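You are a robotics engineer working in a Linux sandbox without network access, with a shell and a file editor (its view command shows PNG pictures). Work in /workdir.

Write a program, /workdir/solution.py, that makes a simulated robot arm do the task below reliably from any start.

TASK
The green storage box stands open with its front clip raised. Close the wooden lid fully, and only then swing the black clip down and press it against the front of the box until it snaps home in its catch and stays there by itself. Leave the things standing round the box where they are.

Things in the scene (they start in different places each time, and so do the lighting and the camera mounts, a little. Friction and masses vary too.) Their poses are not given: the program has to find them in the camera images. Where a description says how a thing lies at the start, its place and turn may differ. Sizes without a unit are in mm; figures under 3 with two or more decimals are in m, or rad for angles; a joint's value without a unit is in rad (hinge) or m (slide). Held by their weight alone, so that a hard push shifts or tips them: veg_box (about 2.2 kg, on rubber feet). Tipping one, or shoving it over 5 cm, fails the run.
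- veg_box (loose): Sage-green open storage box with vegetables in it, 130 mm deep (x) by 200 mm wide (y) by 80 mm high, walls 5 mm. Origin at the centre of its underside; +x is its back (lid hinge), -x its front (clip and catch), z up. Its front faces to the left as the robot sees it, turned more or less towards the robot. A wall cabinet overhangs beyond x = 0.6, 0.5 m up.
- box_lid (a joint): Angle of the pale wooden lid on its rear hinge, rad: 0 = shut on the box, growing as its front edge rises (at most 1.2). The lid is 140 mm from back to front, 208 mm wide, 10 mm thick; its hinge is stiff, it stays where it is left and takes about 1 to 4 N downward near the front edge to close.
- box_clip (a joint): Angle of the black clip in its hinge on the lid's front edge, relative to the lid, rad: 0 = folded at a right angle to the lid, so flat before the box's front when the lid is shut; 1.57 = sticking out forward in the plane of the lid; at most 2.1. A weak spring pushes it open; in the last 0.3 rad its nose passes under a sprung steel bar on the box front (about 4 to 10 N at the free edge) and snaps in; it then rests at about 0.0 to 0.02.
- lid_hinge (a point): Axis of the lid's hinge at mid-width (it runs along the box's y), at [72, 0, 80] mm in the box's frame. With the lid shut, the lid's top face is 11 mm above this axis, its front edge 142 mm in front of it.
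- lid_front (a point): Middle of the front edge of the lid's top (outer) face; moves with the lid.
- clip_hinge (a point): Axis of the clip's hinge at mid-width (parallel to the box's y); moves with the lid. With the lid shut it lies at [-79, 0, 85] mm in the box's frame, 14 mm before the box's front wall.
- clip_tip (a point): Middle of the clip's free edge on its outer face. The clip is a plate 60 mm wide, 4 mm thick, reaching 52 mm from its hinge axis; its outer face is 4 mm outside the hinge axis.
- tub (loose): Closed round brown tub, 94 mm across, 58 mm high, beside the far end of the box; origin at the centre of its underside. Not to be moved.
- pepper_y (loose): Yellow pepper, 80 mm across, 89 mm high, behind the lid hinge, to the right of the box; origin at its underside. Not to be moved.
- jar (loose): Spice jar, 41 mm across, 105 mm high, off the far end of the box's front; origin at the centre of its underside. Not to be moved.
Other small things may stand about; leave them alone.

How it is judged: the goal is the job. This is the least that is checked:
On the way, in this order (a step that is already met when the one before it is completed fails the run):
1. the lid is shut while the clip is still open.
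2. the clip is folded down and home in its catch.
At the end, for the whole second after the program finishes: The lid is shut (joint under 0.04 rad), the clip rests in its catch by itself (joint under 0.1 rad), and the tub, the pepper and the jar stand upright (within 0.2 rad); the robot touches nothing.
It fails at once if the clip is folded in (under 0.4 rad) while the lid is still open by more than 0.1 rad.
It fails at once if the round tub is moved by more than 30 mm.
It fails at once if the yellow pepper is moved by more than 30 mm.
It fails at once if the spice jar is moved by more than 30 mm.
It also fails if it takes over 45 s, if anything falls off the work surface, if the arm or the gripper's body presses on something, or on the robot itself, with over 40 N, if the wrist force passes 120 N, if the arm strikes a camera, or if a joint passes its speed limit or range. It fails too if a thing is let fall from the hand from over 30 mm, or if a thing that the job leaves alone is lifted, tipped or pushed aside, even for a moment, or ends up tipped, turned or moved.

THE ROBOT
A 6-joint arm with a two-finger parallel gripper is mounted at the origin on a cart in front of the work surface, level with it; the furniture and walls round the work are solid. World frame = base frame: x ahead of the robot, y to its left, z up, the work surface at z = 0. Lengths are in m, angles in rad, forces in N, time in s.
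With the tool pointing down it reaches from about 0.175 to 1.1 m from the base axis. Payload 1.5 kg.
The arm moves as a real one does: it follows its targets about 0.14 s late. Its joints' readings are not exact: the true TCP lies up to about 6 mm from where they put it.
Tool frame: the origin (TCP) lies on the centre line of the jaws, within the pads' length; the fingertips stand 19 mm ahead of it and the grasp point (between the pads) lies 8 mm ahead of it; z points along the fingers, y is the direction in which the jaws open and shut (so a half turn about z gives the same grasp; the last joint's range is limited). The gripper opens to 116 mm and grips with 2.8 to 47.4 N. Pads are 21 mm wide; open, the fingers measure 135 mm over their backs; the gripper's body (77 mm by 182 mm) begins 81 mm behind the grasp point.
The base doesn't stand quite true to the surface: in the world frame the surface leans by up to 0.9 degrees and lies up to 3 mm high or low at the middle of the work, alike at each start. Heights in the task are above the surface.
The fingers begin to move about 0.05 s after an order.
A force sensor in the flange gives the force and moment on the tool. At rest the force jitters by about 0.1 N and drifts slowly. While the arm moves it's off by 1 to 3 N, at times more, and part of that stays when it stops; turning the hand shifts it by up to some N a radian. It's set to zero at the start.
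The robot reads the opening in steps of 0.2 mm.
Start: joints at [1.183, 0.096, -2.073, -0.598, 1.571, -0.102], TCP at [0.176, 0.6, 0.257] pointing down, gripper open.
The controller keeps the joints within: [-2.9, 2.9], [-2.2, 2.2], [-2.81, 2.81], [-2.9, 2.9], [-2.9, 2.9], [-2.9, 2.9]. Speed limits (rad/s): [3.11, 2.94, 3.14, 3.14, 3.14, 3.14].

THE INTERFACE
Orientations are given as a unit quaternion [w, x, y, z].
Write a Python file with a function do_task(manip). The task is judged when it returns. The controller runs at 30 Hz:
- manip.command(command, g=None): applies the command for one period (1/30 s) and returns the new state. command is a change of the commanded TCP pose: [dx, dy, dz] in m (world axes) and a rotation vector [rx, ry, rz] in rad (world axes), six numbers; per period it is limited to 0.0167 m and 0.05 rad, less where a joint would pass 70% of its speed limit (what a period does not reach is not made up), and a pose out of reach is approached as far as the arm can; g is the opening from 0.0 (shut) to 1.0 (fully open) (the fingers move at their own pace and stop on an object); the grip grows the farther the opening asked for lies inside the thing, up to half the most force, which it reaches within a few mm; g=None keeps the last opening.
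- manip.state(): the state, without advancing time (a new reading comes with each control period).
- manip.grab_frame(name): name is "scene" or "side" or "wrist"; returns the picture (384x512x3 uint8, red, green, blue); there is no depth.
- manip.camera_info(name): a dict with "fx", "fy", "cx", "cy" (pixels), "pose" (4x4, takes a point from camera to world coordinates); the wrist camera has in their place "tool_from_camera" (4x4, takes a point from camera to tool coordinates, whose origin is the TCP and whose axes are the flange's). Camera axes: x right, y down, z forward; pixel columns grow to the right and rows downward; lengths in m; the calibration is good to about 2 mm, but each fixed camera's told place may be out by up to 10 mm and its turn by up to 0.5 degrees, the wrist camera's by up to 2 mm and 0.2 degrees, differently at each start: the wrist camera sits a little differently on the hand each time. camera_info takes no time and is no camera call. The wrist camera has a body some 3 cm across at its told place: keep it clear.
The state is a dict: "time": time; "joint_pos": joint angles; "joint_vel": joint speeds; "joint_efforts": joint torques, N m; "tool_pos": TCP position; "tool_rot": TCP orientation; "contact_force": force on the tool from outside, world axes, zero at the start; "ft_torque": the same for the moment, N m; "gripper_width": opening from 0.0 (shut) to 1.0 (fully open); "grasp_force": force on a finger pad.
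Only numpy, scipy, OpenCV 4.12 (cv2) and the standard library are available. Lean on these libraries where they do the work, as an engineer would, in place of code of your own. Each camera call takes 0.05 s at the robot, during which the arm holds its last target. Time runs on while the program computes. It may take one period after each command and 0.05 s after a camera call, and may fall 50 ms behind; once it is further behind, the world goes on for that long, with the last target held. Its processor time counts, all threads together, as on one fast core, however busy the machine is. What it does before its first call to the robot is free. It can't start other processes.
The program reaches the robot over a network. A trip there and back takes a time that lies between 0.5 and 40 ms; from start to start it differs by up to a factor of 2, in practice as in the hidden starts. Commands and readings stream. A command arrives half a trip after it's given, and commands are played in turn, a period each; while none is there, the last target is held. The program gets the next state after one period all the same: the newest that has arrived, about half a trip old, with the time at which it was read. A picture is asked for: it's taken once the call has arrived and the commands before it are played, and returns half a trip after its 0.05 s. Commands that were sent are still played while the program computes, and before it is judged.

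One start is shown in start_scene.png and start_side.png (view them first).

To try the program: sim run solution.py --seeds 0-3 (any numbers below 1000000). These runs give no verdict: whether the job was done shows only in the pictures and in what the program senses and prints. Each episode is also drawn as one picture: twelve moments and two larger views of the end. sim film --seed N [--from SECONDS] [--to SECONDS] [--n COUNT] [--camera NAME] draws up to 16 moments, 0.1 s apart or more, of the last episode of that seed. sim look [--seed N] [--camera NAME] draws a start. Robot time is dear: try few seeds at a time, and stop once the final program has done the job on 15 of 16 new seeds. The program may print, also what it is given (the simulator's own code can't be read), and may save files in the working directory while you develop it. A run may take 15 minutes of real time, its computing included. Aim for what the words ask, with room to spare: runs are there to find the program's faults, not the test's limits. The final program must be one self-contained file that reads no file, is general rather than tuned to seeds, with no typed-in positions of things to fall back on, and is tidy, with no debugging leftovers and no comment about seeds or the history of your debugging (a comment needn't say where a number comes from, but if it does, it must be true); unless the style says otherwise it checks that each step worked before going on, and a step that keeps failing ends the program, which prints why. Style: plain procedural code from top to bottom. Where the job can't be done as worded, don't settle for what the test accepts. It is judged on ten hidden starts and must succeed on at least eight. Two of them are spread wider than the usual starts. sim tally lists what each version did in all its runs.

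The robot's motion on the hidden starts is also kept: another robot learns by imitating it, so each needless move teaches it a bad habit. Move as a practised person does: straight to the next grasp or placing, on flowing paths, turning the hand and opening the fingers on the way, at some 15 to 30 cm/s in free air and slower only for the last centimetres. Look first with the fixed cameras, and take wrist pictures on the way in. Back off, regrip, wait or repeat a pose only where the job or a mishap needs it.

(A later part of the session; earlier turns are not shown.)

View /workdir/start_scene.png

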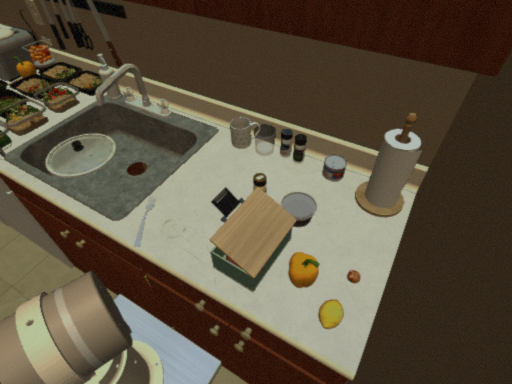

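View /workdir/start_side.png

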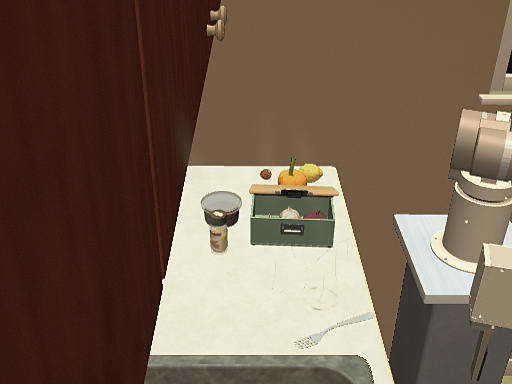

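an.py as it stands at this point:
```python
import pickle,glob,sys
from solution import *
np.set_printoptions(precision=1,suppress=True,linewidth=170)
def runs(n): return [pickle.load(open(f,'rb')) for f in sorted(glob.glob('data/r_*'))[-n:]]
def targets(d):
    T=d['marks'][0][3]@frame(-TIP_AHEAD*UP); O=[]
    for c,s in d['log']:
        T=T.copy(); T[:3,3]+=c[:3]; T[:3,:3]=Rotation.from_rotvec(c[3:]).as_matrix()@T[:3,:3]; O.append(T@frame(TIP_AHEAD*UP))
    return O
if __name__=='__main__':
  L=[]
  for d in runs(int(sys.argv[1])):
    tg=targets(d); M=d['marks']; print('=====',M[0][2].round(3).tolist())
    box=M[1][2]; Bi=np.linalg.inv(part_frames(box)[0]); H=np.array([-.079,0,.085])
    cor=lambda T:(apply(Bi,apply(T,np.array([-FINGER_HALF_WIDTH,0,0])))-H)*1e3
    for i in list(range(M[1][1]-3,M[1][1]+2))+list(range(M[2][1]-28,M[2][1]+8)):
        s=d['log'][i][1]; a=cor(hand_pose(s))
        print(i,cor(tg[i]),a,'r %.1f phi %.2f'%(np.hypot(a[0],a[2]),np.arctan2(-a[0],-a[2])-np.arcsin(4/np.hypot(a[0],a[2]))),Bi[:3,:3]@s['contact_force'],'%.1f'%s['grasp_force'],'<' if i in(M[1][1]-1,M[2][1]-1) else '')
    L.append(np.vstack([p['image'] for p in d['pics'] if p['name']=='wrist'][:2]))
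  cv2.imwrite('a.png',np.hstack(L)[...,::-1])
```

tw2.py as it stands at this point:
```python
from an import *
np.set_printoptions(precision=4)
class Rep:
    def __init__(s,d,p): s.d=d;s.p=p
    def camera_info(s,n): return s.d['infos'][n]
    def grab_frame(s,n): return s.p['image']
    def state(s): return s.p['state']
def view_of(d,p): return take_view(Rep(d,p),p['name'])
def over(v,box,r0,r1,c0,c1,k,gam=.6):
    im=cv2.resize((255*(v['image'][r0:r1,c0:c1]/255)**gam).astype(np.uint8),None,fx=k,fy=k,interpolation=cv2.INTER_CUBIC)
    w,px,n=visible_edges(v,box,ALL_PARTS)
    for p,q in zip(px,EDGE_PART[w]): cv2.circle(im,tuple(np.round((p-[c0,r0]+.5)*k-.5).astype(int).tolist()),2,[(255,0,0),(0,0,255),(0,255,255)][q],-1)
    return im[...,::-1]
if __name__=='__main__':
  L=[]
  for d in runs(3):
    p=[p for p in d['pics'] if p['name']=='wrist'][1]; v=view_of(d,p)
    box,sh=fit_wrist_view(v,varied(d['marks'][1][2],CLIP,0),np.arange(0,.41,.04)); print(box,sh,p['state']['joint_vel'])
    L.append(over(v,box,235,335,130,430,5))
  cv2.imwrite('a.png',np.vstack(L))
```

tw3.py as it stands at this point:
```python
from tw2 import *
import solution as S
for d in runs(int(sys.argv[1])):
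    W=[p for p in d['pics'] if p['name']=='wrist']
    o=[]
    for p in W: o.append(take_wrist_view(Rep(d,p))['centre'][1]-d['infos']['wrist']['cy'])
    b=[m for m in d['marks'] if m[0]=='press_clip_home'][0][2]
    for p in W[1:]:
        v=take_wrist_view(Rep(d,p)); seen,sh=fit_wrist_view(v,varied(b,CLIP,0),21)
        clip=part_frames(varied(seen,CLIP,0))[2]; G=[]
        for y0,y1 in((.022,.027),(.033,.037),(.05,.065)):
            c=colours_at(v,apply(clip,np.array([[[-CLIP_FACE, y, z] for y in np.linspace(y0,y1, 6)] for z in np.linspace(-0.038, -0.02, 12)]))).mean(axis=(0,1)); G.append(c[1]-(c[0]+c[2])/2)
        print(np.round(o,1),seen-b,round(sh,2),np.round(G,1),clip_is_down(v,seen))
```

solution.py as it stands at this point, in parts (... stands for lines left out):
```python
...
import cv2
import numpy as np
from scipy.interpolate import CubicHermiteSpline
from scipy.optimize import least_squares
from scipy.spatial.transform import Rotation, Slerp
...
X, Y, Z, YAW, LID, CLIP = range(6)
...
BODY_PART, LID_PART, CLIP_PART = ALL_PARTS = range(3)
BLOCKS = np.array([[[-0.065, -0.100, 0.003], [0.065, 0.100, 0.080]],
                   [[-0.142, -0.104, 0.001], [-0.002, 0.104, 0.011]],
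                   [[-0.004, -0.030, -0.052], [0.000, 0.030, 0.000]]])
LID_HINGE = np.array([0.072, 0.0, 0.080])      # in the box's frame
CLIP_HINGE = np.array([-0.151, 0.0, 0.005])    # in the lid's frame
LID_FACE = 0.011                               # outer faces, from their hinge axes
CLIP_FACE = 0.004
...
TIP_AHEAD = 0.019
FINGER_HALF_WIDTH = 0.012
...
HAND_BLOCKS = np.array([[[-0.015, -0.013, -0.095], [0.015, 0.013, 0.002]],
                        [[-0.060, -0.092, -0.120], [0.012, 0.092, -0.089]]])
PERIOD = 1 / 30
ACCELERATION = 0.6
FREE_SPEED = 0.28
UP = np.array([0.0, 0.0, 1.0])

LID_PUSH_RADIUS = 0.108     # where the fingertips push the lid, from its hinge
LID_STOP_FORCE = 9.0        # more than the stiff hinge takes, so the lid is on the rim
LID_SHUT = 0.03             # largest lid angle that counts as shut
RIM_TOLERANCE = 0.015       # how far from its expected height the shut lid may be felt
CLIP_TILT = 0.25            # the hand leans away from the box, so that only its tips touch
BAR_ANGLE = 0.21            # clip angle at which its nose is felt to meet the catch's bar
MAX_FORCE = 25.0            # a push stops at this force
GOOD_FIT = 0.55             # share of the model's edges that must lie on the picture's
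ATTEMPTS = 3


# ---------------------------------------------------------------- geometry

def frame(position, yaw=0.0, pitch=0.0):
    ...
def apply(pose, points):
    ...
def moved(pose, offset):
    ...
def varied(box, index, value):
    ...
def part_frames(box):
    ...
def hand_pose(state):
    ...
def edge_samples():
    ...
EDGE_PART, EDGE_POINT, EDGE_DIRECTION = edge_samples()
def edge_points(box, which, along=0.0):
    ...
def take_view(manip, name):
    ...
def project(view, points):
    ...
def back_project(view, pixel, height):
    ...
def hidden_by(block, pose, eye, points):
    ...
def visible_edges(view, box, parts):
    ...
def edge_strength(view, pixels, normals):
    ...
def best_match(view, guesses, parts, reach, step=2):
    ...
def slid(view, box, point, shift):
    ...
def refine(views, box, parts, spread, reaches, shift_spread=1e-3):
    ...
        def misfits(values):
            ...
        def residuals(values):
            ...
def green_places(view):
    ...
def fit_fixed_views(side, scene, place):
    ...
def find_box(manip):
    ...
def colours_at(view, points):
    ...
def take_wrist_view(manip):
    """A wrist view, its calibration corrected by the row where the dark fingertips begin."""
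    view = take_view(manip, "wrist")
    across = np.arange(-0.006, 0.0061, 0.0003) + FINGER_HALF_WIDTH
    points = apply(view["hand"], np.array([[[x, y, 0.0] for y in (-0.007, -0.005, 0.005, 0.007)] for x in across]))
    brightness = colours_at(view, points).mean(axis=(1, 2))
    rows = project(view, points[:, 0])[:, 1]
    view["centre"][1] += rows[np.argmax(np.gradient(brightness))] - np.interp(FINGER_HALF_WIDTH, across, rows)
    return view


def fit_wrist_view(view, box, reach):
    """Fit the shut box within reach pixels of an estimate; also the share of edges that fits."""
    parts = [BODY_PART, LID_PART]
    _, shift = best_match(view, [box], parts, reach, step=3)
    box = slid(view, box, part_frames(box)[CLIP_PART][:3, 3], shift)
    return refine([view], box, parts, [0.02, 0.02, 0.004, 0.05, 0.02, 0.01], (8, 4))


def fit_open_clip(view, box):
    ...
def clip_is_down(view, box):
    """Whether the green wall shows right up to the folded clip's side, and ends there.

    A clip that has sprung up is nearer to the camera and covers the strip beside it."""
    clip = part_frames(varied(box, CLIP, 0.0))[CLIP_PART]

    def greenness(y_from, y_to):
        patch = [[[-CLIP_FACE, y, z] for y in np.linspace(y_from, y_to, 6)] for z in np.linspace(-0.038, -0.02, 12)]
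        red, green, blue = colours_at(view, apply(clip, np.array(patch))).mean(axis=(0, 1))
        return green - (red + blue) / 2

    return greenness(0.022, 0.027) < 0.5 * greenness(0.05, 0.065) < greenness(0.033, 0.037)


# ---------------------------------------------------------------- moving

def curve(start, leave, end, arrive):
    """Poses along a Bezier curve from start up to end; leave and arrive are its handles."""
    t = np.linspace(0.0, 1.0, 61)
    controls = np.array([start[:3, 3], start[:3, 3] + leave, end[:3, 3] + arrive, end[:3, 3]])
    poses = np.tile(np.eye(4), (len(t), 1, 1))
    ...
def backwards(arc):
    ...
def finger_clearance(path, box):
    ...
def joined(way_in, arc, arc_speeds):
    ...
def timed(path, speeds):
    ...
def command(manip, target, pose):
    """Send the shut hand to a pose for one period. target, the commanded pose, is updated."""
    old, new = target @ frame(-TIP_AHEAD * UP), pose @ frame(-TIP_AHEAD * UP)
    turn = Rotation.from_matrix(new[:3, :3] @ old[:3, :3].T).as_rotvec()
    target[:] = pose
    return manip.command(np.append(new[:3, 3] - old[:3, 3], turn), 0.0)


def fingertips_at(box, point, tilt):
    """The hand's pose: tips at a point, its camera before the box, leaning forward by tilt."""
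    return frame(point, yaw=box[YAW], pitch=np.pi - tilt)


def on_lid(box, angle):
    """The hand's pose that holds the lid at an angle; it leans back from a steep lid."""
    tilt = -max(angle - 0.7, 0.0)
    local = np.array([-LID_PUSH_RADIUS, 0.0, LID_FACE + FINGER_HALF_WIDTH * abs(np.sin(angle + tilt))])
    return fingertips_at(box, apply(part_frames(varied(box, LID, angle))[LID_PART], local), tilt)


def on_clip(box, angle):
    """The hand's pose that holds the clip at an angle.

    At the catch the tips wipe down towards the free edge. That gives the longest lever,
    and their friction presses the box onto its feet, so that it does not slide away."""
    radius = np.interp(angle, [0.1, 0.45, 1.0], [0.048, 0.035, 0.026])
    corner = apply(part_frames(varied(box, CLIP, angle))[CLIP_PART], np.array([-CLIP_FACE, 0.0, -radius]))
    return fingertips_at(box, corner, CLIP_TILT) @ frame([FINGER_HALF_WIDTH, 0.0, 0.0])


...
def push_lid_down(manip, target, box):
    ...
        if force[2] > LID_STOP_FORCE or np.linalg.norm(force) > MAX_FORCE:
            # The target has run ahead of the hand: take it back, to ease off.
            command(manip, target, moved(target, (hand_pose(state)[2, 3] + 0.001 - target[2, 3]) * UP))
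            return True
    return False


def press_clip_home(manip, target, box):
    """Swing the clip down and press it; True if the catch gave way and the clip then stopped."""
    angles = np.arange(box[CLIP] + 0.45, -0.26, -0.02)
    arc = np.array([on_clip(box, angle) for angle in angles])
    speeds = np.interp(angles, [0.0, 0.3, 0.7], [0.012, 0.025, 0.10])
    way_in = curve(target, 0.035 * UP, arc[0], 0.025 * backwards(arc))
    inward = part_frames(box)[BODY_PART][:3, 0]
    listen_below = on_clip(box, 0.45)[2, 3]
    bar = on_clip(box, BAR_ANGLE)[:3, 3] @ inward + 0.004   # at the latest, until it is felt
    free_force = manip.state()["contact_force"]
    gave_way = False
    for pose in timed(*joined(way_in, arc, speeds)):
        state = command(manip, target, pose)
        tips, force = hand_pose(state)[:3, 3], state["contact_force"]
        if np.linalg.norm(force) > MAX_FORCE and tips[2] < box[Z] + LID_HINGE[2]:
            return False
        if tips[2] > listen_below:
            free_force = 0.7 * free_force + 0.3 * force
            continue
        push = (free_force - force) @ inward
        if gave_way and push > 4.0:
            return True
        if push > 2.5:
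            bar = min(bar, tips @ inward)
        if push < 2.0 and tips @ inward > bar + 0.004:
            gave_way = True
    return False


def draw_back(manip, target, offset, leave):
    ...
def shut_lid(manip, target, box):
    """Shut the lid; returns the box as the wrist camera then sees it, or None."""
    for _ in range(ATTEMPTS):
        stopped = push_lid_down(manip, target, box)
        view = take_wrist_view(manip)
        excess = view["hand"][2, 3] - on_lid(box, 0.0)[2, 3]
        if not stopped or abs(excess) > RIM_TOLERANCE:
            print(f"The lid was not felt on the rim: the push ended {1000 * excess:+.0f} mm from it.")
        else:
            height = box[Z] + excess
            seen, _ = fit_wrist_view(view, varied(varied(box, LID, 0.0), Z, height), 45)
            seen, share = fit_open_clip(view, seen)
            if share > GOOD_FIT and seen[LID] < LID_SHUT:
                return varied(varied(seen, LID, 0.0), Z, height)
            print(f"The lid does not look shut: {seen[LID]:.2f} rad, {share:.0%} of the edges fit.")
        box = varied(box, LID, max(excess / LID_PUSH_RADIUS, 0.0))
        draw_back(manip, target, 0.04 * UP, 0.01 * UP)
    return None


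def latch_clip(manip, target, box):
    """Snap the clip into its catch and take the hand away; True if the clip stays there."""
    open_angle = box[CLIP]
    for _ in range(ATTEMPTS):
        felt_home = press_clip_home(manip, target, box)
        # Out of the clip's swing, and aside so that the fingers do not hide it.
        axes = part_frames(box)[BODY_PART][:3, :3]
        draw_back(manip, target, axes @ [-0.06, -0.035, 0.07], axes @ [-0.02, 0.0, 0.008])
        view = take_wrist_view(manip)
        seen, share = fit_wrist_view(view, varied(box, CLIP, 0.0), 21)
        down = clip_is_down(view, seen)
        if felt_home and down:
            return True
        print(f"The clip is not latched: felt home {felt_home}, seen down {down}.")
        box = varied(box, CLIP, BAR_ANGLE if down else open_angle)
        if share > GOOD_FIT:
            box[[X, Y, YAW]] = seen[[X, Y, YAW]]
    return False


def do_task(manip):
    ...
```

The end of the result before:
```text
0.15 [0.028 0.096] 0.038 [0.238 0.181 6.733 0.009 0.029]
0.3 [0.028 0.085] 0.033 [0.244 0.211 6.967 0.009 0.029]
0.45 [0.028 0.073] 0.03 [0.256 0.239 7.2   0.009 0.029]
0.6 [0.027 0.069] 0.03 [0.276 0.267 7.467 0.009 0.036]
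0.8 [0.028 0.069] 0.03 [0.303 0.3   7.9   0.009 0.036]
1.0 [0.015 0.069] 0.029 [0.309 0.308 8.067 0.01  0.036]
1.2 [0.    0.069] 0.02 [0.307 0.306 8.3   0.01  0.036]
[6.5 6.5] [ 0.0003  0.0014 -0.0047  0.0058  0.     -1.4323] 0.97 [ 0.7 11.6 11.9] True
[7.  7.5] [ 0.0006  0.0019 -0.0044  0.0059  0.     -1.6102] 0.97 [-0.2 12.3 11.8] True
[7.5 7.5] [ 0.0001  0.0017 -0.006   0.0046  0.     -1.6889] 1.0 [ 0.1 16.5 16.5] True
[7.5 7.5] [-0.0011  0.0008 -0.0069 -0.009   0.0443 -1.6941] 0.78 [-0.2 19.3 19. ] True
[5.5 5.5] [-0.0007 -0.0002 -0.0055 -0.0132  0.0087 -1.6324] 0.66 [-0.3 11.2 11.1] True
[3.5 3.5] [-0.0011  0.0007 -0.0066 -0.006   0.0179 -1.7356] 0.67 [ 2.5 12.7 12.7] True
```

```bash
cd /workdir; sed -i 's/np.arange(-0.006, 0.0061, 0.0003)/np.arange(-0.0075, 0.0076, 0.0003)/' solution.py
cat solution.py wrap.py > dev.py; sim run dev.py --seeds 14-15
cat > inj.py <<'E'

_timed=timed; _n={'lid':0,'clip':0}
_pl=push_lid_down; _pc=press_clip_home
def _cut(f,key,cuts):
    def w(m,t,b):
        k=_n[key]; _n[key]+=1
        if k<len(cuts):
            z=cuts[k](b)[2,3]
            globals()['timed']=lambda p,v:_timed(p[p[:,2,3]>z],v[p[:,2,3]>z])
        try: return f(m,t,b)
        finally: globals()['timed']=_timed
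    return w
push_lid_down=_cut(_pl,'lid',[lambda b:on_lid(b,0.15)])
press_clip_home=_cut(_pc,'clip',[lambda b:on_clip(b,0.35),lambda b:on_clip(b,0.09)])
E
cat solution.py inj.py wrap.py > dev2.py; sim run dev2.py --seeds 24-24; python3 tw3.py 3
cat > sm.py <<'E'
from an import *
for d in runs(int(sys.argv[1])):
    M=d['marks']; i0,b=[(m[1],m[2]) for m in M if m[0]=='press_clip_home'][-1]; i1=M[-1][1]
    Bi=np.linalg.inv(part_frames(b)[0]); H=np.array([-.079,0,.085]); R=[]
    for c,s in d['log'][i0:i1+8]:
        a=apply(Bi,apply(hand_pose(s),np.array([-FINGER_HALF_WIDTH,0,0])))-H; r=np.hypot(a[0],a[2])
        R.append([np.arctan2(-a[0],-a[2])-np.arcsin(.004/r),r*1e3,*(Bi[:3,:3]@s['contact_force']),s['grasp_force'],a[2]])
    R=np.array(R); R=R[(R[:,6]<-.03)]; R[:,2:5]-=R[1:5,2:5].mean(0)
    k=R[:,0]>.06; j=np.argmin(R[k,2]); first=R[np.argmax(R[:,2]<-1.5),0]; z=R[~k]; e=np.argmin(z[:,5]); hs=z[e:][np.argmax(z[e:,2]<-2)]
    lid=max(np.linalg.norm(s['contact_force']) for c,s in d['log'][:i0+5])
    print('box',np.round(M[0][2],2).tolist(),'err',((b-M[0][2])[:3]*1e3),'clip %.2f'%b[5],'| bar %.2f peak %.1f/%.1f | min pad %.1f at %.2f | stop %.3f r %.0f F %.1f | lid %.0f'%(first,-R[k][j,2],R[k][j,4],z[e,5],z[e,0],hs[0],hs[1],-z[:,2].min(),lid))
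E
python3 sm.py 3
```

```text
seed 14: ran (10.4 s, 0.12 s of it while the program computed)
  peaks (forces smoothed over 0.04 s; joint_speed as a share of its limit): {'wrist_N': 19.57, 'joint_speed': 0.32}
  printed:
    The lid is shut and the clip is in its catch.
seed 15: ran (9.34 s, 0.11 s of it while the program computed)
  peaks (forces smoothed over 0.04 s; joint_speed as a share of its limit): {'wrist_N': 25.11, 'joint_speed': 0.22}
  printed:
    The lid is shut and the clip is in its catch.
seed 14 drawn, picture: /workdir/pics/film_15_14.png
seed 15 drawn, picture: /workdir/pics/film_15_15.png
2 run
seed 24: ran (16.28 s, 0.11 s of it while the program computed)
  peaks (forces smoothed over 0.04 s; joint_speed as a share of its limit): {'wrist_N': 21.88, 'joint_speed': 0.32}
  printed:
    The lid was not felt on the rim: the push ended +24 mm from it.
    The clip is not latched: felt home False, seen down False.
    The clip is not latched: felt home False, seen down True.
    The lid is shut and the clip is in its catch.
seed 24 drawn, picture: /workdir/pics/film_16_24.png
1 run
[6.5 6.5] [-0.0007  0.0009 -0.0038  0.0171  0.0136 -1.6403] 0.52 [ 4.1  9.8 10.3] True
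[5.  5.5] [-0.0007  0.0036 -0.0041  0.0029  0.0026 -1.3909] 0.79 [ 1.3 10.8 10.8] True
[2. 2. 2. 2. 2.] [-0.     -0.0001 -0.002   0.004  -0.0225 -1.4618] 0.57 [0.9 9.1 8.3] True
[2. 2. 2. 2. 2.] [ 0.0004  0.0005 -0.0005  0.0659  0.0172 -1.4618] 0.69 [ 0.1  2.3 11.7] False
[2. 2. 2. 2. 2.] [-0.0008  0.0002 -0.0067  0.0069 -0.0044 -1.4618] 0.75 [-0.1 11.1 11.7] True
[2. 2. 2. 2. 2.] [-0.0016  0.0008 -0.005  -0.0069  0.0685 -1.4618] 0.74 [-0.2 11.6 11.4] True
box [0.51, -0.14, -0.0, -1.01, 0.38, 1.6] err [ 0.4 -6.3  4. ] clip 1.64 | bar 0.19 peak 7.1/11.1 | min pad 0.0 at -0.01 | stop -0.050 r 48 F 8.0 | lid 20
box [0.46, 0.1, -0.0, -1.73, 0.44, 1.4] err [ 1.2 -4.2  5.9] clip 1.39 | bar 0.20 peak 9.0/10.8 | min pad 0.0 at -0.02 | stop -0.044 r 48 F 7.4 | lid 26
box [0.48, 0.01, -0.0, -1.2, 0.3, 1.5] err [-2.3 -0.2  3.9] clip 0.21 | bar 0.11 peak 3.8/4.0 | min pad 0.0 at -0.02 | stop -0.051 r 48 F 7.9 | lid 23
```

View /workdir/pics/film_16_24.png

```bash
cd /workdir; sim film --seed 14 --from 2.2 --to 9.4 --n 16 --camera side
```

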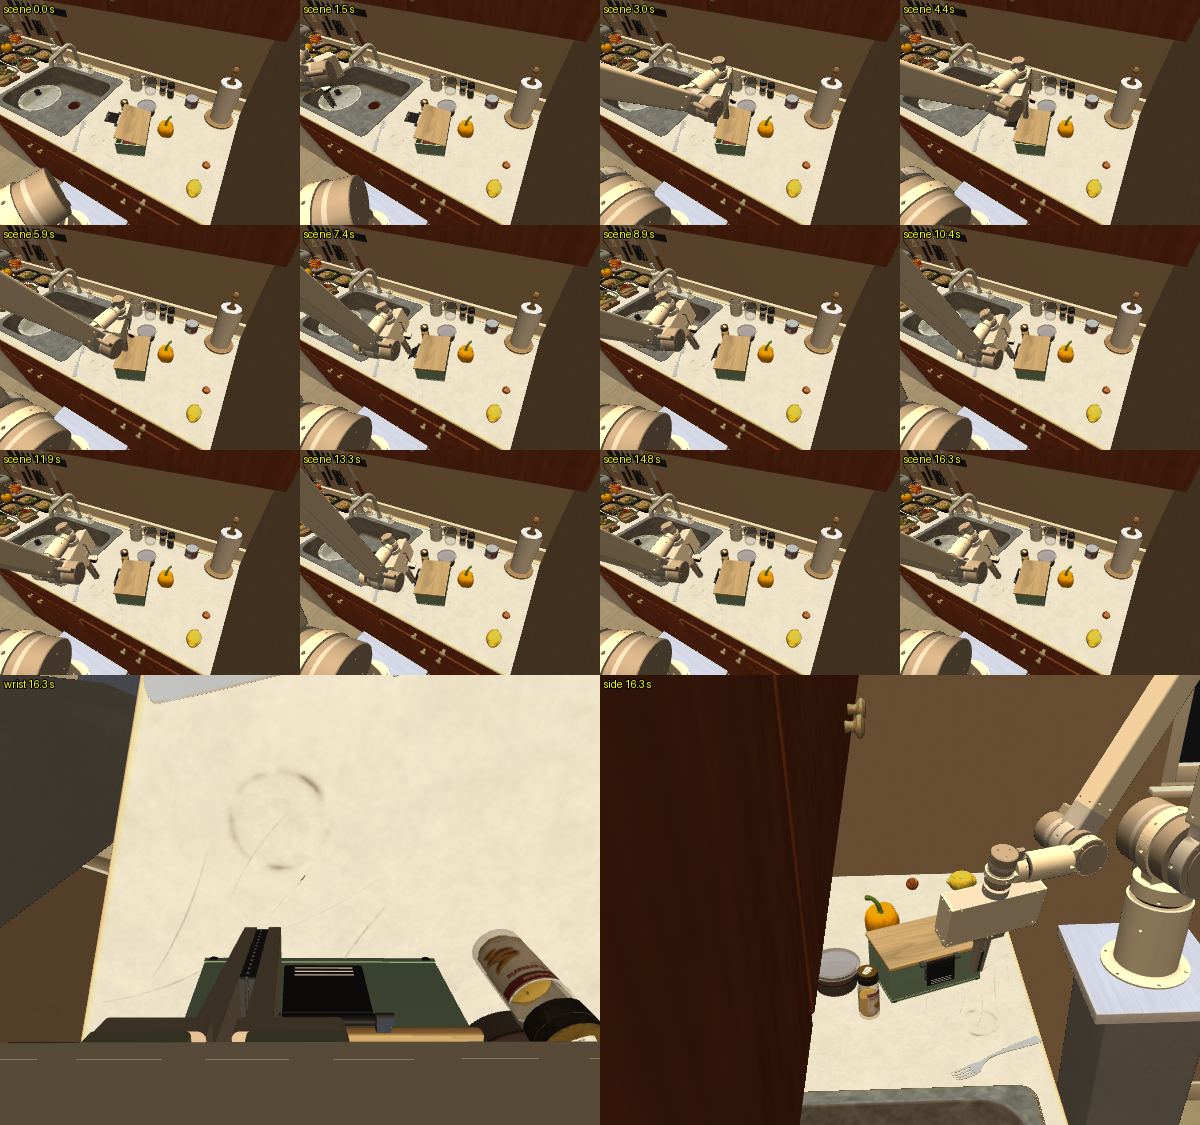

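```text
picture: /workdir/pics/part_0_14.png
```

View /workdir/pics/part_0_14.png

```bash
cd /workdir; cat > kin.py <<'E'
from an import *
np.set_printoptions(precision=3)
S=[s for d in runs(9) for c,s in d['log'][::6]]
Q=np.array([s['joint_pos'] for s in S]); P=np.array([s['tool_pos'] for s in S]); Zs=np.array([hand_pose(s)[:3,2] for s in S])
c,s=np.cos(Q[:,0]),np.sin(Q[:,0]); loc=lambda V:np.stack([c*V[:,0]+s*V[:,1],-s*V[:,0]+c*V[:,1],V[:,2]],1)
p,z=loc(P),loc(Zs); best=None
import itertools
for s2,s3,s4 in itertools.product((1,),(1,-1),(1,-1)):
    a=[Q[:,1]*s2,Q[:,1]*s2+Q[:,2]*s3,Q[:,1]*s2+Q[:,2]*s3+Q[:,3]*s4]
    for sg in(1,-1):
        A=np.stack([np.ones(len(Q))+0j]+[np.exp(1j*sg*x) for x in a]+[z[:,0]+1j*z[:,2]],1)
        x=np.linalg.lstsq(A,p[:,0]+1j*p[:,2],rcond=None)[0]; e=np.abs(A@x-p[:,0]-1j*p[:,2]).max()
        if best is None or e<best[0]: best=(e,s3,s4,sg,x)
print(best); print('lateral',np.linalg.lstsq(np.c_[np.ones(len(Q)),z[:,1]],p[:,1],rcond=None)[0]); print(Q.min(0),Q.max(0))
e,s3,s4,sg,x=best
w=x[0]+x[1]*np.exp(1j*sg*Q[:,1])+x[2]*np.exp(1j*sg*(Q[:,1]+s3*Q[:,2])); i=np.argmin(w.real); print(w[i],Q[i],P[i])
E
python3 kin.py
```

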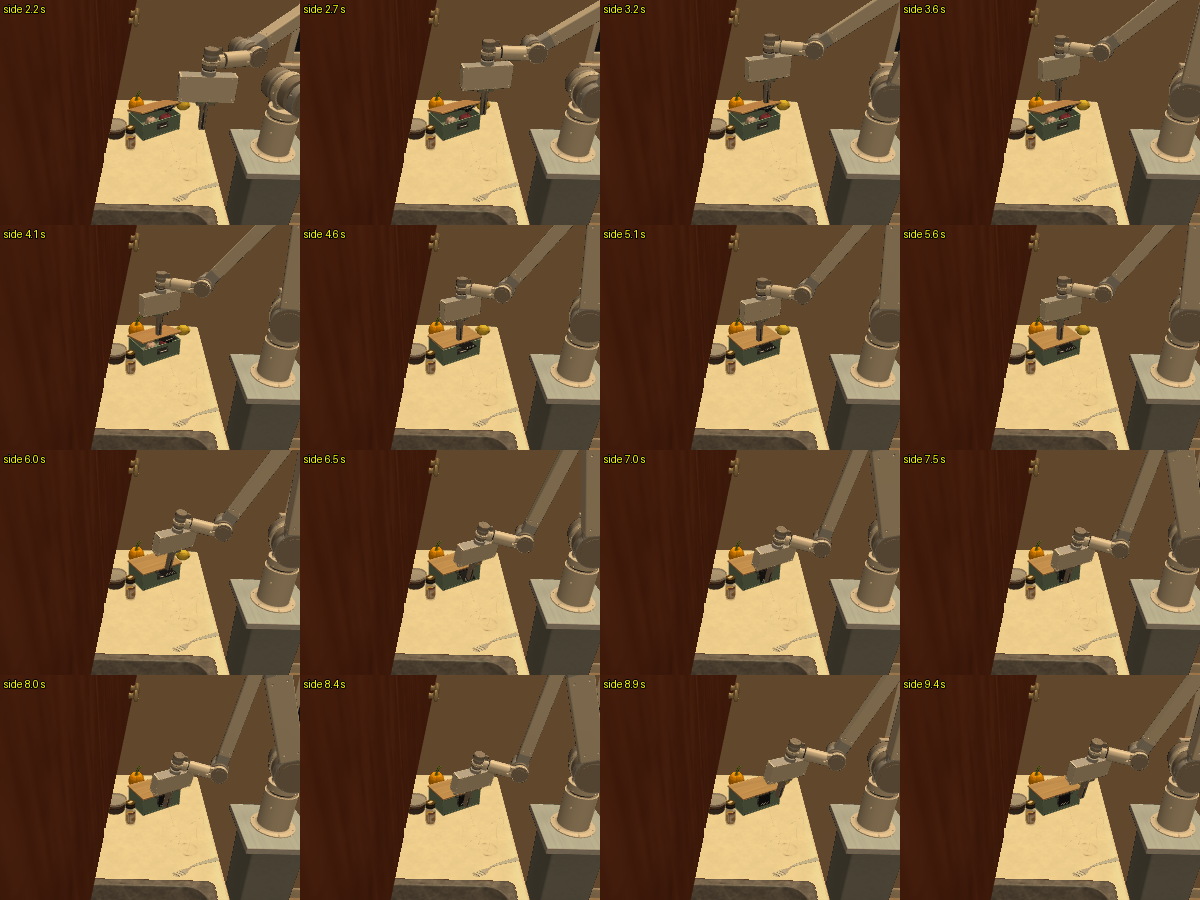

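```text
(np.float64(6.473657049138937e-16), -1, 1, -1, array([ 0.   +0.287j, -0.   +0.473j, -0.   +0.494j,  0.   +0.169j,  0.222-0.j   ]))
lateral [0.064 0.222]
[-0.38  -0.48  -2.707 -1.554  1.322 -2.503] [ 1.184  0.367 -2.074 -0.464  1.683 -0.102]
(0.20806350366775608+0.3111709811064388j) [-0.154  0.004 -2.707 -1.318  1.385 -2.295] [ 0.411 -0.041  0.126]
```

```bash
cd /workdir; python3 - <<'E'
s=open('solution.py').read()
s=s.replace("CLIP_TILT = 0.25 ","CLIP_TILT = 0.1  ")
s=s.replace("MAX_FORCE = 25.0 ","NEAR_BASE = 0.40            # with the clip nearer to the base than this, the elbow needs room\nMAX_FORCE = 25.0 ")
a=s.index("def fingertips_at"); b=s.index("def on_lid")
s=s[:a]+'''def fingertips_at(box, point, tilt, lean=0.0):
    """The hand's pose with its tips at a point and its camera on the box's front side.

    Its top tilts out over the box's front and leans towards the box's far end."""
    yaw = min(box[YAW], np.arctan2(point[1], point[0]) - 0.55)   # keeps the last joint in range
    pose = frame(point)
    pose[:3, :3] = Rotation.from_euler("ZXY", [yaw, -lean, np.pi - tilt]).as_matrix()
    return pose


'''+s[b:]
s=s.replace('''    corner = apply(part_frames(varied(box, CLIP, angle))[CLIP_PART], np.array([-CLIP_FACE, 0.0, -radius]))
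    return fingertips_at(box, corner, CLIP_TILT) @''','''    clip = part_frames(varied(box, CLIP, angle))[CLIP_PART]
    corner = apply(clip, np.array([-CLIP_FACE, 0.0, -radius]))
    lean = np.interp(np.hypot(*clip[:2, 3]), [NEAR_BASE - 0.03, NEAR_BASE], [0.15, 0.0])
    return fingertips_at(box, corner, CLIP_TILT, lean) @''')
s=s.replace("greenness(0.022, 0.027) < 0.5 * greenness(0.05, 0.065) < greenness(0.033, 0.037)","greenness(-0.027, -0.022) < 0.5 * greenness(-0.065, -0.05) < greenness(-0.038, -0.034)")
s=s.replace("axes @ [-0.06, -0.035, 0.07], axes @ [-0.02, 0.0, 0.008]","axes @ [-0.045, 0.03, 0.085], axes @ [-0.02, 0.0, 0.008]")
open('solution.py','w').write(s)
E
sed -i 's/((.022,.027),(.033,.037),(.05,.065))/((-.027,-.022),(-.038,-.034),(-.065,-.05))/' tw3.py
cat > reach.py <<'E'
from solution import *
import solution as S, itertools
np.set_printoptions(precision=2,suppress=True,linewidth=150)
def ik(T):
    z=T[:3,2]; w=T[:3,3]-z*.241; r=np.hypot(*w[:2]); q1=np.arctan2(w[1],w[0])-np.arcsin(.064/r)
    e=np.array([np.cos(q1),np.sin(q1),0]); n=np.array([-e[1],e[0],0]); l=np.cross(z,n); l/=np.linalg.norm(l); l*=np.sign(l@e)
    w4=w-.169*l; D=np.hypot(w4@e,w4[2]-.287); q3=-np.arccos((D*D-.473**2-.494**2)/(2*.473*.494))
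    q6=-np.arctan2(np.cross(T[:3,0],l)@(-z),-(T[:3,0]@l)) ; return q3,-abs(np.arctan2(np.cross(l,T[:3,0])@z,T[:3,0]@l)),w[0] if w[2]>.46 else 0
st=dict(tool_pos=np.array([.1755,.5994,.2567]),tool_rot=np.array([0.0004,0.8003,0.5996,-0.0007]))
print('check',ik(hand_pose(st)))
class M:
    def state(s): return dict(st,contact_force=np.zeros(3))
    def command(s,c,g): return s.state()
oc=S.command
for x,yaw in itertools.product((.41,.43,.45,.58),(-2.1,-1.2,-1.0,-.85,-.75)):
  R=[]
  for y in(-.22,-.12,0,.1,.22):
    box=np.array([x,y,0,yaw,.65,1.8]); t=hand_pose(st); P=[]
    def c(m,tt,p): P.append(p); return oc(m,tt,p)
    S.command=c; m=M(); push_lid_down(m,t,box); b=varied(box,LID,0); press_clip_home(m,t,b); ax=part_frames(b)[0][:3,:3]; draw_back(m,t,ax@[-.045,.03,.085],ax@[-.02,0,.008])
    Q=np.array([ik(p) for p in P]); R.append([*Q.min(0)[:2],Q[:,2].max()])
  R=np.array(R); print(x,yaw,'q3',R[:,0],'q6',R[:,1],'high wrist x %.2f'%R[:,2].max())
E
python3 reach.py
```

```text
check (np.float64(-2.0756481573416563), np.float64(-0.1027013516796477), np.float64(0.17564224415198026))
0.41 -2.1 q3 [-2.66 -2.67 -2.66 -2.64 -2.58] q6 [-1.79 -1.61 -1.33 -1.06 -0.76] high wrist x 0.35
0.41 -1.2 q3 [-2.73 -2.72 -2.68 -2.63 -2.51] q6 [-2.63 -2.46 -2.21 -1.97 -1.7 ] high wrist x 0.42
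0.41 -1.0 q3 [-2.78 -2.75 -2.7  -2.67 -2.53] q6 [-2.76 -2.64 -2.39 -2.16 -1.9 ] high wrist x 0.43
0.41 -0.85 q3 [-2.79 -2.79 -2.74 -2.7  -2.56] q6 [-2.76 -2.77 -2.53 -2.3  -2.04] high wrist x 0.44
0.41 -0.75 q3 [-2.79 -2.82 -2.77 -2.71 -2.58] q6 [-2.76 -2.77 -2.62 -2.39 -2.14] high wrist x 0.44
0.43 -2.1 q3 [-2.66 -2.65 -2.63 -2.61 -2.55] q6 [-1.76 -1.58 -1.31 -1.06 -0.78] high wrist x 0.36
0.43 -1.2 q3 [-2.69 -2.71 -2.67 -2.59 -2.48] q6 [-2.61 -2.44 -2.2  -1.97 -1.71] high wrist x 0.44
0.43 -1.0 q3 [-2.74 -2.75 -2.71 -2.64 -2.49] q6 [-2.75 -2.62 -2.38 -2.16 -1.91] high wrist x 0.45
0.43 -0.85 q3 [-2.76 -2.77 -2.73 -2.68 -2.52] q6 [-2.75 -2.76 -2.52 -2.3  -2.05] high wrist x 0.46
0.43 -0.75 q3 [-2.77 -2.79 -2.74 -2.71 -2.55] q6 [-2.75 -2.76 -2.61 -2.4  -2.15] high wrist x 0.46
0.45 -2.1 q3 [-2.64 -2.64 -2.61 -2.58 -2.51] q6 [-1.73 -1.56 -1.3  -1.06 -0.79] high wrist x 0.37
0.45 -1.2 q3 [-2.65 -2.67 -2.63 -2.55 -2.44] q6 [-2.58 -2.42 -2.19 -1.97 -1.72] high wrist x 0.46
0.45 -1.0 q3 [-2.7  -2.73 -2.69 -2.6  -2.45] q6 [-2.75 -2.6  -2.37 -2.16 -1.92] high wrist x 0.47
0.45 -0.85 q3 [-2.72 -2.76 -2.73 -2.64 -2.49] q6 [-2.75 -2.74 -2.51 -2.3  -2.06] high wrist x 0.48
0.45 -0.75 q3 [-2.73 -2.78 -2.75 -2.67 -2.52] q6 [-2.75 -2.76 -2.6  -2.4  -2.16] high wrist x 0.48
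0.58 -2.1 q3 [-2.53 -2.51 -2.46 -2.41 -2.32] q6 [-1.6  -1.44 -1.24 -1.06 -0.84] high wrist x 0.46
0.58 -1.2 q3 [-2.45 -2.41 -2.36 -2.31 -2.23] q6 [-2.47 -2.32 -2.13 -1.97 -1.77] high wrist x 0.59
0.58 -1.0 q3 [-2.44 -2.44 -2.41 -2.34 -2.22] q6 [-2.65 -2.51 -2.32 -2.16 -1.96] high wrist x 0.60
0.58 -0.85 q3 [-2.45 -2.48 -2.45 -2.39 -2.26] q6 [-2.72 -2.65 -2.46 -2.3  -2.11] high wrist x 0.60
0.58 -0.75 q3 [-2.46 -2.5  -2.48 -2.42 -2.29] q6 [-2.72 -2.73 -2.56 -2.4  -2.21] high wrist x 0.61
```

```bash
cd /workdir; cat solution.py wrap.py > dev.py; sim run dev.py --seeds 13-13
(cat solution.py; echo "NEAR_BASE=1.0"; sed "s/^push_lid_down=.*//; s/,lambda b:on_clip(b,0.09)//" inj.py; cat wrap.py) > dev2.py; sim run dev2.py --seeds 10-10; python3 tw3.py 2; python3 sm.py 2
python3 - <<'E'
from tw2 import *
L=[]
for d in runs(2):
    b=[m for m in d['marks'] if m[0]=='press_clip_home'][0][2]
    for p in [p for p in d['pics'] if p['name']=='wrist'][1:]:
        v=take_wrist_view(Rep(d,p)); seen,sh=fit_wrist_view(v,varied(b,CLIP,0),21); L.append(over(v,seen,200,340,20,420,3))
cv2.imwrite('a.png',np.vstack(L))
E
```

View /workdir/a.png

```text
seed 13: ran (10.12 s, 0.1 s of it while the program computed)
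  peaks (forces smoothed over 0.04 s; joint_speed as a share of its limit): {'wrist_N': 21.43, 'joint_speed': 0.35}
  printed:
    The lid is shut and the clip is in its catch.
seed 13 drawn, picture: /workdir/pics/film_17_13.png
1 run
seed 10: ran (12.41 s, 0.11 s of it while the program computed)
  peaks (forces smoothed over 0.04 s; joint_speed as a share of its limit): {'wrist_N': 23.14, 'joint_speed': 0.27}
  printed:
    The clip is not latched: felt home False, seen down True.
    The lid is shut and the clip is in its catch.
seed 10 drawn, picture: /workdir/pics/film_18_10.png
1 run
[5.5 5.5] [ 0.0003  0.0022 -0.0051  0.0052  0.0253 -1.261 ] 0.7 [ 2.6 12.  12. ] True
[6.5 6.5 6.5] [ 0.0013  0.0029 -0.0053  0.0061  0.037  -1.6608] 0.79 [ 1.7  7.6 11.3] True
[6.5 6.5 6.5] [ 0.001   0.0024 -0.006  -0.0002  0.0348 -1.6608] 0.69 [-0.3 11.  11. ] True
box [0.44, 0.05, 0.0, -1.13, 0.45, 1.45] err [ 7.7 -2.   0.6] clip 1.26 | bar 0.17 peak 7.1/9.2 | min pad 0.0 at -0.03 | stop -0.062 r 48 F 8.2 | lid 22
box [0.44, -0.11, -0.0, -1.64, 0.36, 1.75] err [ 0.9 -8.8  3.9] clip 0.21 | bar 0.14 peak 6.8/8.4 | min pad 0.0 at -0.07 | stop -0.102 r 48 F 8.0 | lid 24
```

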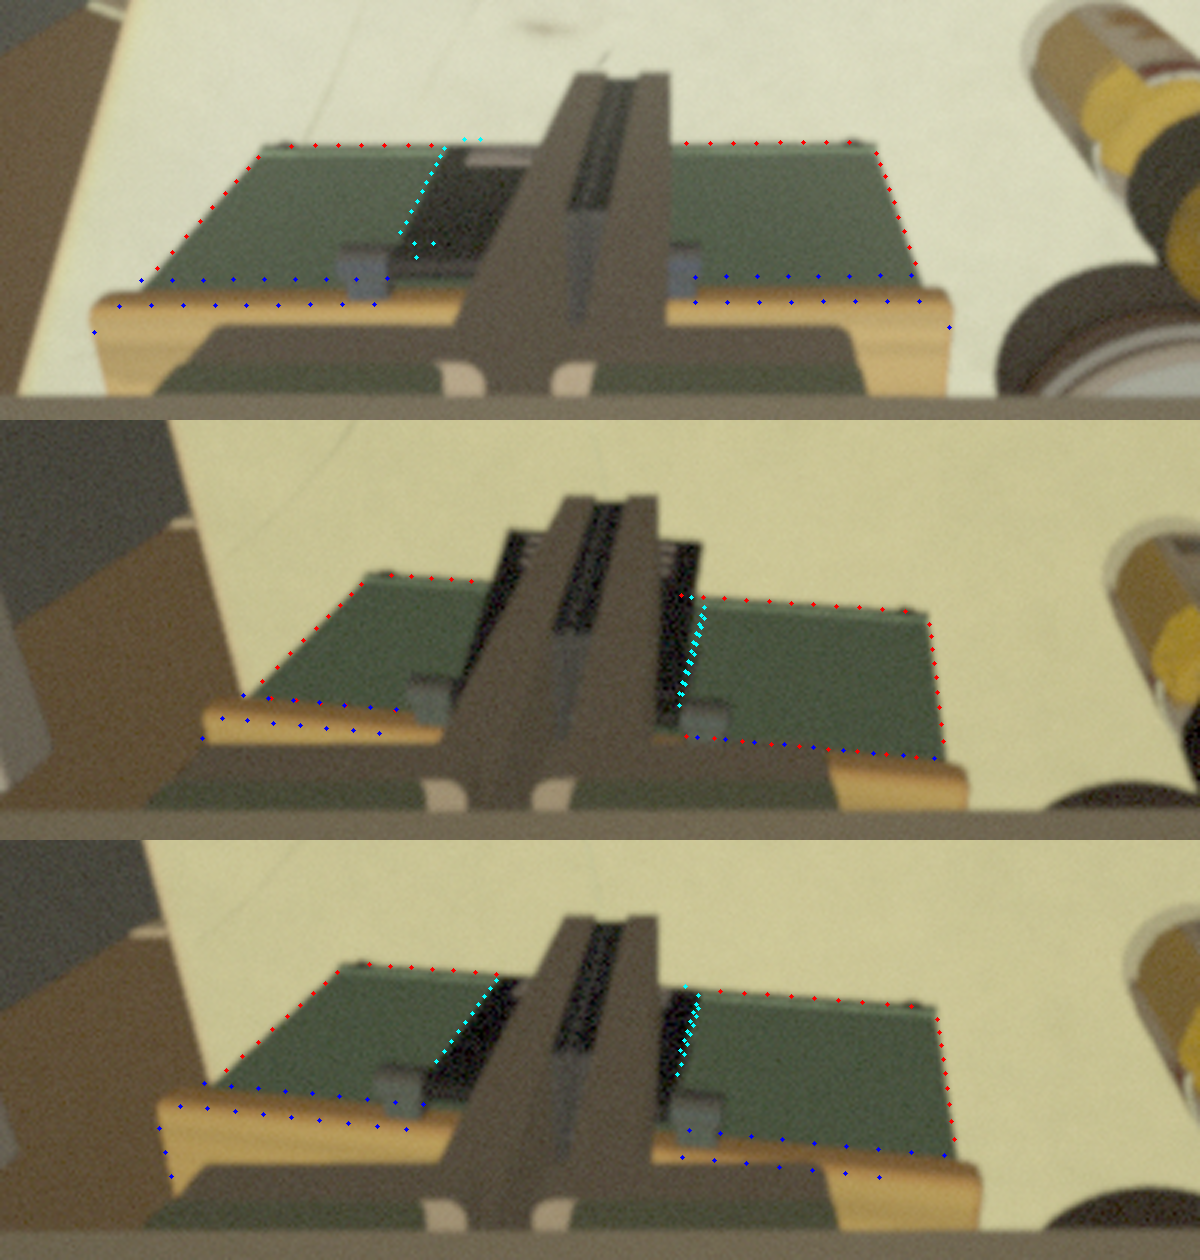

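```bash
cd /workdir; python3 - <<'E'
s=open('solution.py').read()
a=s.index("def fit_wrist_view"); b=s.index("# ---------------------------------------------------------------- moving")
s=s[:a]+'''def fit_wrist_view(view, box, parts, reach):
    """Fit the parts within reach pixels of an estimate; also the share of edges that fits."""
    _, shift = best_match(view, [box], parts, reach, step=3)
    box = slid(view, box, part_frames(box)[CLIP_PART][:3, 3], shift)
    return refine([view], box, parts, [0.02, 0.02, 0.004, 0.05, 0.02, 0.01], (8, 4))


def fit_open_clip(view, box):
    """Add the clip's angle to a wrist view's fit; also the share of edges that fits."""
    guesses = [varied(box, CLIP, angle) for angle in np.arange(0.4, 2.11, 0.05)]
    box, _ = best_match(view, guesses, [CLIP_PART], 2)
    return refine([view], box, ALL_PARTS, [0.01, 0.01, 0.004, 0.05, 0.02, 0.2], (4, 2))


def clip_is_down(view, box):
    """Whether the bright counter shows where a clip that is out of its catch would hide it."""
    loose_clip = part_frames(varied(box, CLIP, 0.25))[CLIP_PART]

    def brightness(y_from, y_to):
        points = apply(loose_clip, np.array([[-CLIP_FACE, y, -0.05] for y in np.linspace(y_from, y_to, 25)]))
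        in_sight = ~hidden_by(HAND_BLOCKS[0], view["hand"], view["pose"][:3, 3], points)
        return np.median(colours_at(view, points[None])[0, in_sight].mean(axis=1))

    return bool(brightness(-0.027, 0.027) > 0.7 * brightness(-0.09, -0.06))


'''+s[b:]
s=s.replace("Z, height), 45)","Z, height), [BODY_PART, LID_PART], 45)").replace("varied(box, CLIP, 0.0), 21)","varied(box, CLIP, 0.0), [BODY_PART], 21)")
s=s.replace("""        # Out of the clip's swing, and aside so that the fingers do not hide it.
        axes = part_frames(box)[BODY_PART][:3, :3]
        draw_back(manip, target, axes @ [-0.045, 0.03, 0.085], axes @ [-0.02, 0.0, 0.008])
""","""        outward = -part_frames(box)[BODY_PART][:3, 0]
        draw_back(manip, target, 0.045 * outward + 0.085 * UP, 0.02 * outward + 0.008 * UP)
""")
s=s.replace("BAR_ANGLE = 0.21","BAR_ANGLE = 0.19").replace("[0.1, 0.45, 1.0], [0.048","[0.07, 0.42, 1.0], [0.048")
open('solution.py','w').write(s)
E
cat > tw3.py <<'E'
from tw2 import *
for d in runs(int(sys.argv[1])):
    W=[p for p in d['pics'] if p['name']=='wrist']
    m=[m for m in d['marks'] if m[0]=='press_clip_home'][0]; b=m[2]
    for p in [p for p in W if p['i']>m[1]]:
        v=take_wrist_view(Rep(d,p)); seen,sh=fit_wrist_view(v,varied(b,CLIP,0),[0],21)
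        lc=part_frames(varied(seen,CLIP,.25))[2]; G=[]
        for y0,y1 in((-.027,.027),(-.09,-.06)):
            P=apply(lc,np.array([[-CLIP_FACE,y,-.05] for y in np.linspace(y0,y1,25)])); k=~hidden_by(HAND_BLOCKS[0],v['hand'],v['pose'][:3,3],P)
            G+=[k.sum(),np.median(colours_at(v,P[None])[0,k].mean(1))]
        print((seen-b)[:4],round(sh,2),np.round(G),clip_is_down(v,seen))
E
python3 tw3.py 2; sed -i 's/ax@\[-.045,.03,.085\]/ax@[-.045,0,.085]/' reach.py; python3 reach.py | head -16
(cat solution.py; echo "NEAR_BASE=1.0"; sed "s/^push_lid_down=.*//; s/,lambda b:on_clip(b,0.09)//" inj.py; cat wrap.py) > dev2.py; sim run dev2.py --seeds 10-10;  python3 tw3.py 1; python3 sm.py 1
```

```text
[ 0.0003  0.0021 -0.0055  0.0057] 0.97 [  8. 180.  25. 182.] True
[ 0.0013  0.0029 -0.0061  0.0064] 0.97 [  3.   6.  25. 147.] False
[ 0.0011  0.0026 -0.006   0.0049] 0.94 [  4. 149.  25. 148.] True
check (np.float64(-2.0756481573416563), np.float64(-0.1027013516796477), np.float64(0.17564224415198026))
0.41 -2.1 q3 [-2.66 -2.67 -2.66 -2.64 -2.58] q6 [-1.79 -1.61 -1.33 -1.06 -0.76] high wrist x 0.35
0.41 -1.2 q3 [-2.73 -2.72 -2.68 -2.63 -2.51] q6 [-2.63 -2.46 -2.21 -1.97 -1.7 ] high wrist x 0.42
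0.41 -1.0 q3 [-2.78 -2.75 -2.7  -2.67 -2.53] q6 [-2.76 -2.64 -2.39 -2.16 -1.9 ] high wrist x 0.43
0.41 -0.85 q3 [-2.79 -2.79 -2.74 -2.7  -2.56] q6 [-2.76 -2.77 -2.53 -2.3  -2.04] high wrist x 0.44
0.41 -0.75 q3 [-2.79 -2.82 -2.77 -2.71 -2.58] q6 [-2.76 -2.77 -2.62 -2.39 -2.14] high wrist x 0.44
0.43 -2.1 q3 [-2.66 -2.65 -2.63 -2.61 -2.55] q6 [-1.76 -1.58 -1.31 -1.06 -0.78] high wrist x 0.36
0.43 -1.2 q3 [-2.69 -2.71 -2.67 -2.59 -2.48] q6 [-2.61 -2.44 -2.2  -1.97 -1.71] high wrist x 0.44
0.43 -1.0 q3 [-2.74 -2.75 -2.71 -2.64 -2.49] q6 [-2.75 -2.62 -2.38 -2.16 -1.91] high wrist x 0.45
0.43 -0.85 q3 [-2.76 -2.77 -2.73 -2.68 -2.52] q6 [-2.75 -2.76 -2.52 -2.3  -2.05] high wrist x 0.46
0.43 -0.75 q3 [-2.77 -2.79 -2.74 -2.71 -2.55] q6 [-2.75 -2.76 -2.61 -2.4  -2.15] high wrist x 0.46
0.45 -2.1 q3 [-2.64 -2.64 -2.61 -2.58 -2.51] q6 [-1.73 -1.56 -1.3  -1.06 -0.79] high wrist x 0.37
0.45 -1.2 q3 [-2.65 -2.67 -2.63 -2.55 -2.44] q6 [-2.58 -2.42 -2.19 -1.97 -1.72] high wrist x 0.46
0.45 -1.0 q3 [-2.7  -2.73 -2.69 -2.6  -2.45] q6 [-2.75 -2.6  -2.37 -2.16 -1.92] high wrist x 0.47
0.45 -0.85 q3 [-2.72 -2.76 -2.73 -2.64 -2.49] q6 [-2.75 -2.74 -2.51 -2.3  -2.06] high wrist x 0.48
0.45 -0.75 q3 [-2.73 -2.78 -2.75 -2.67 -2.52] q6 [-2.75 -2.76 -2.6  -2.4  -2.16] high wrist x 0.48
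seed 10: ran (12.71 s, 0.11 s of it while the program computed)
  peaks (forces smoothed over 0.04 s; joint_speed as a share of its limit): {'wrist_N': 23.14, 'joint_speed': 0.27}
  printed:
    The clip is not latched: felt home False, seen down False.
    The lid is shut and the clip is in its catch.
seed 10 drawn, picture: /workdir/pics/film_19_10.png
1 run
[ 0.0004  0.003  -0.0043  0.0198] 0.96 [ 15.  33.  22. 154.] False
[-0.0001  0.0023 -0.0069  0.006 ] 0.97 [ 16. 154.  25. 152.] True
box [0.44, -0.11, -0.0, -1.64, 0.36, 1.75] err [-0.1 -8.7  3.9] clip 1.66 | bar 0.13 peak 9.9/10.3 | min pad 0.0 at -0.07 | stop -0.100 r 48 F 8.0 | lid 24
```

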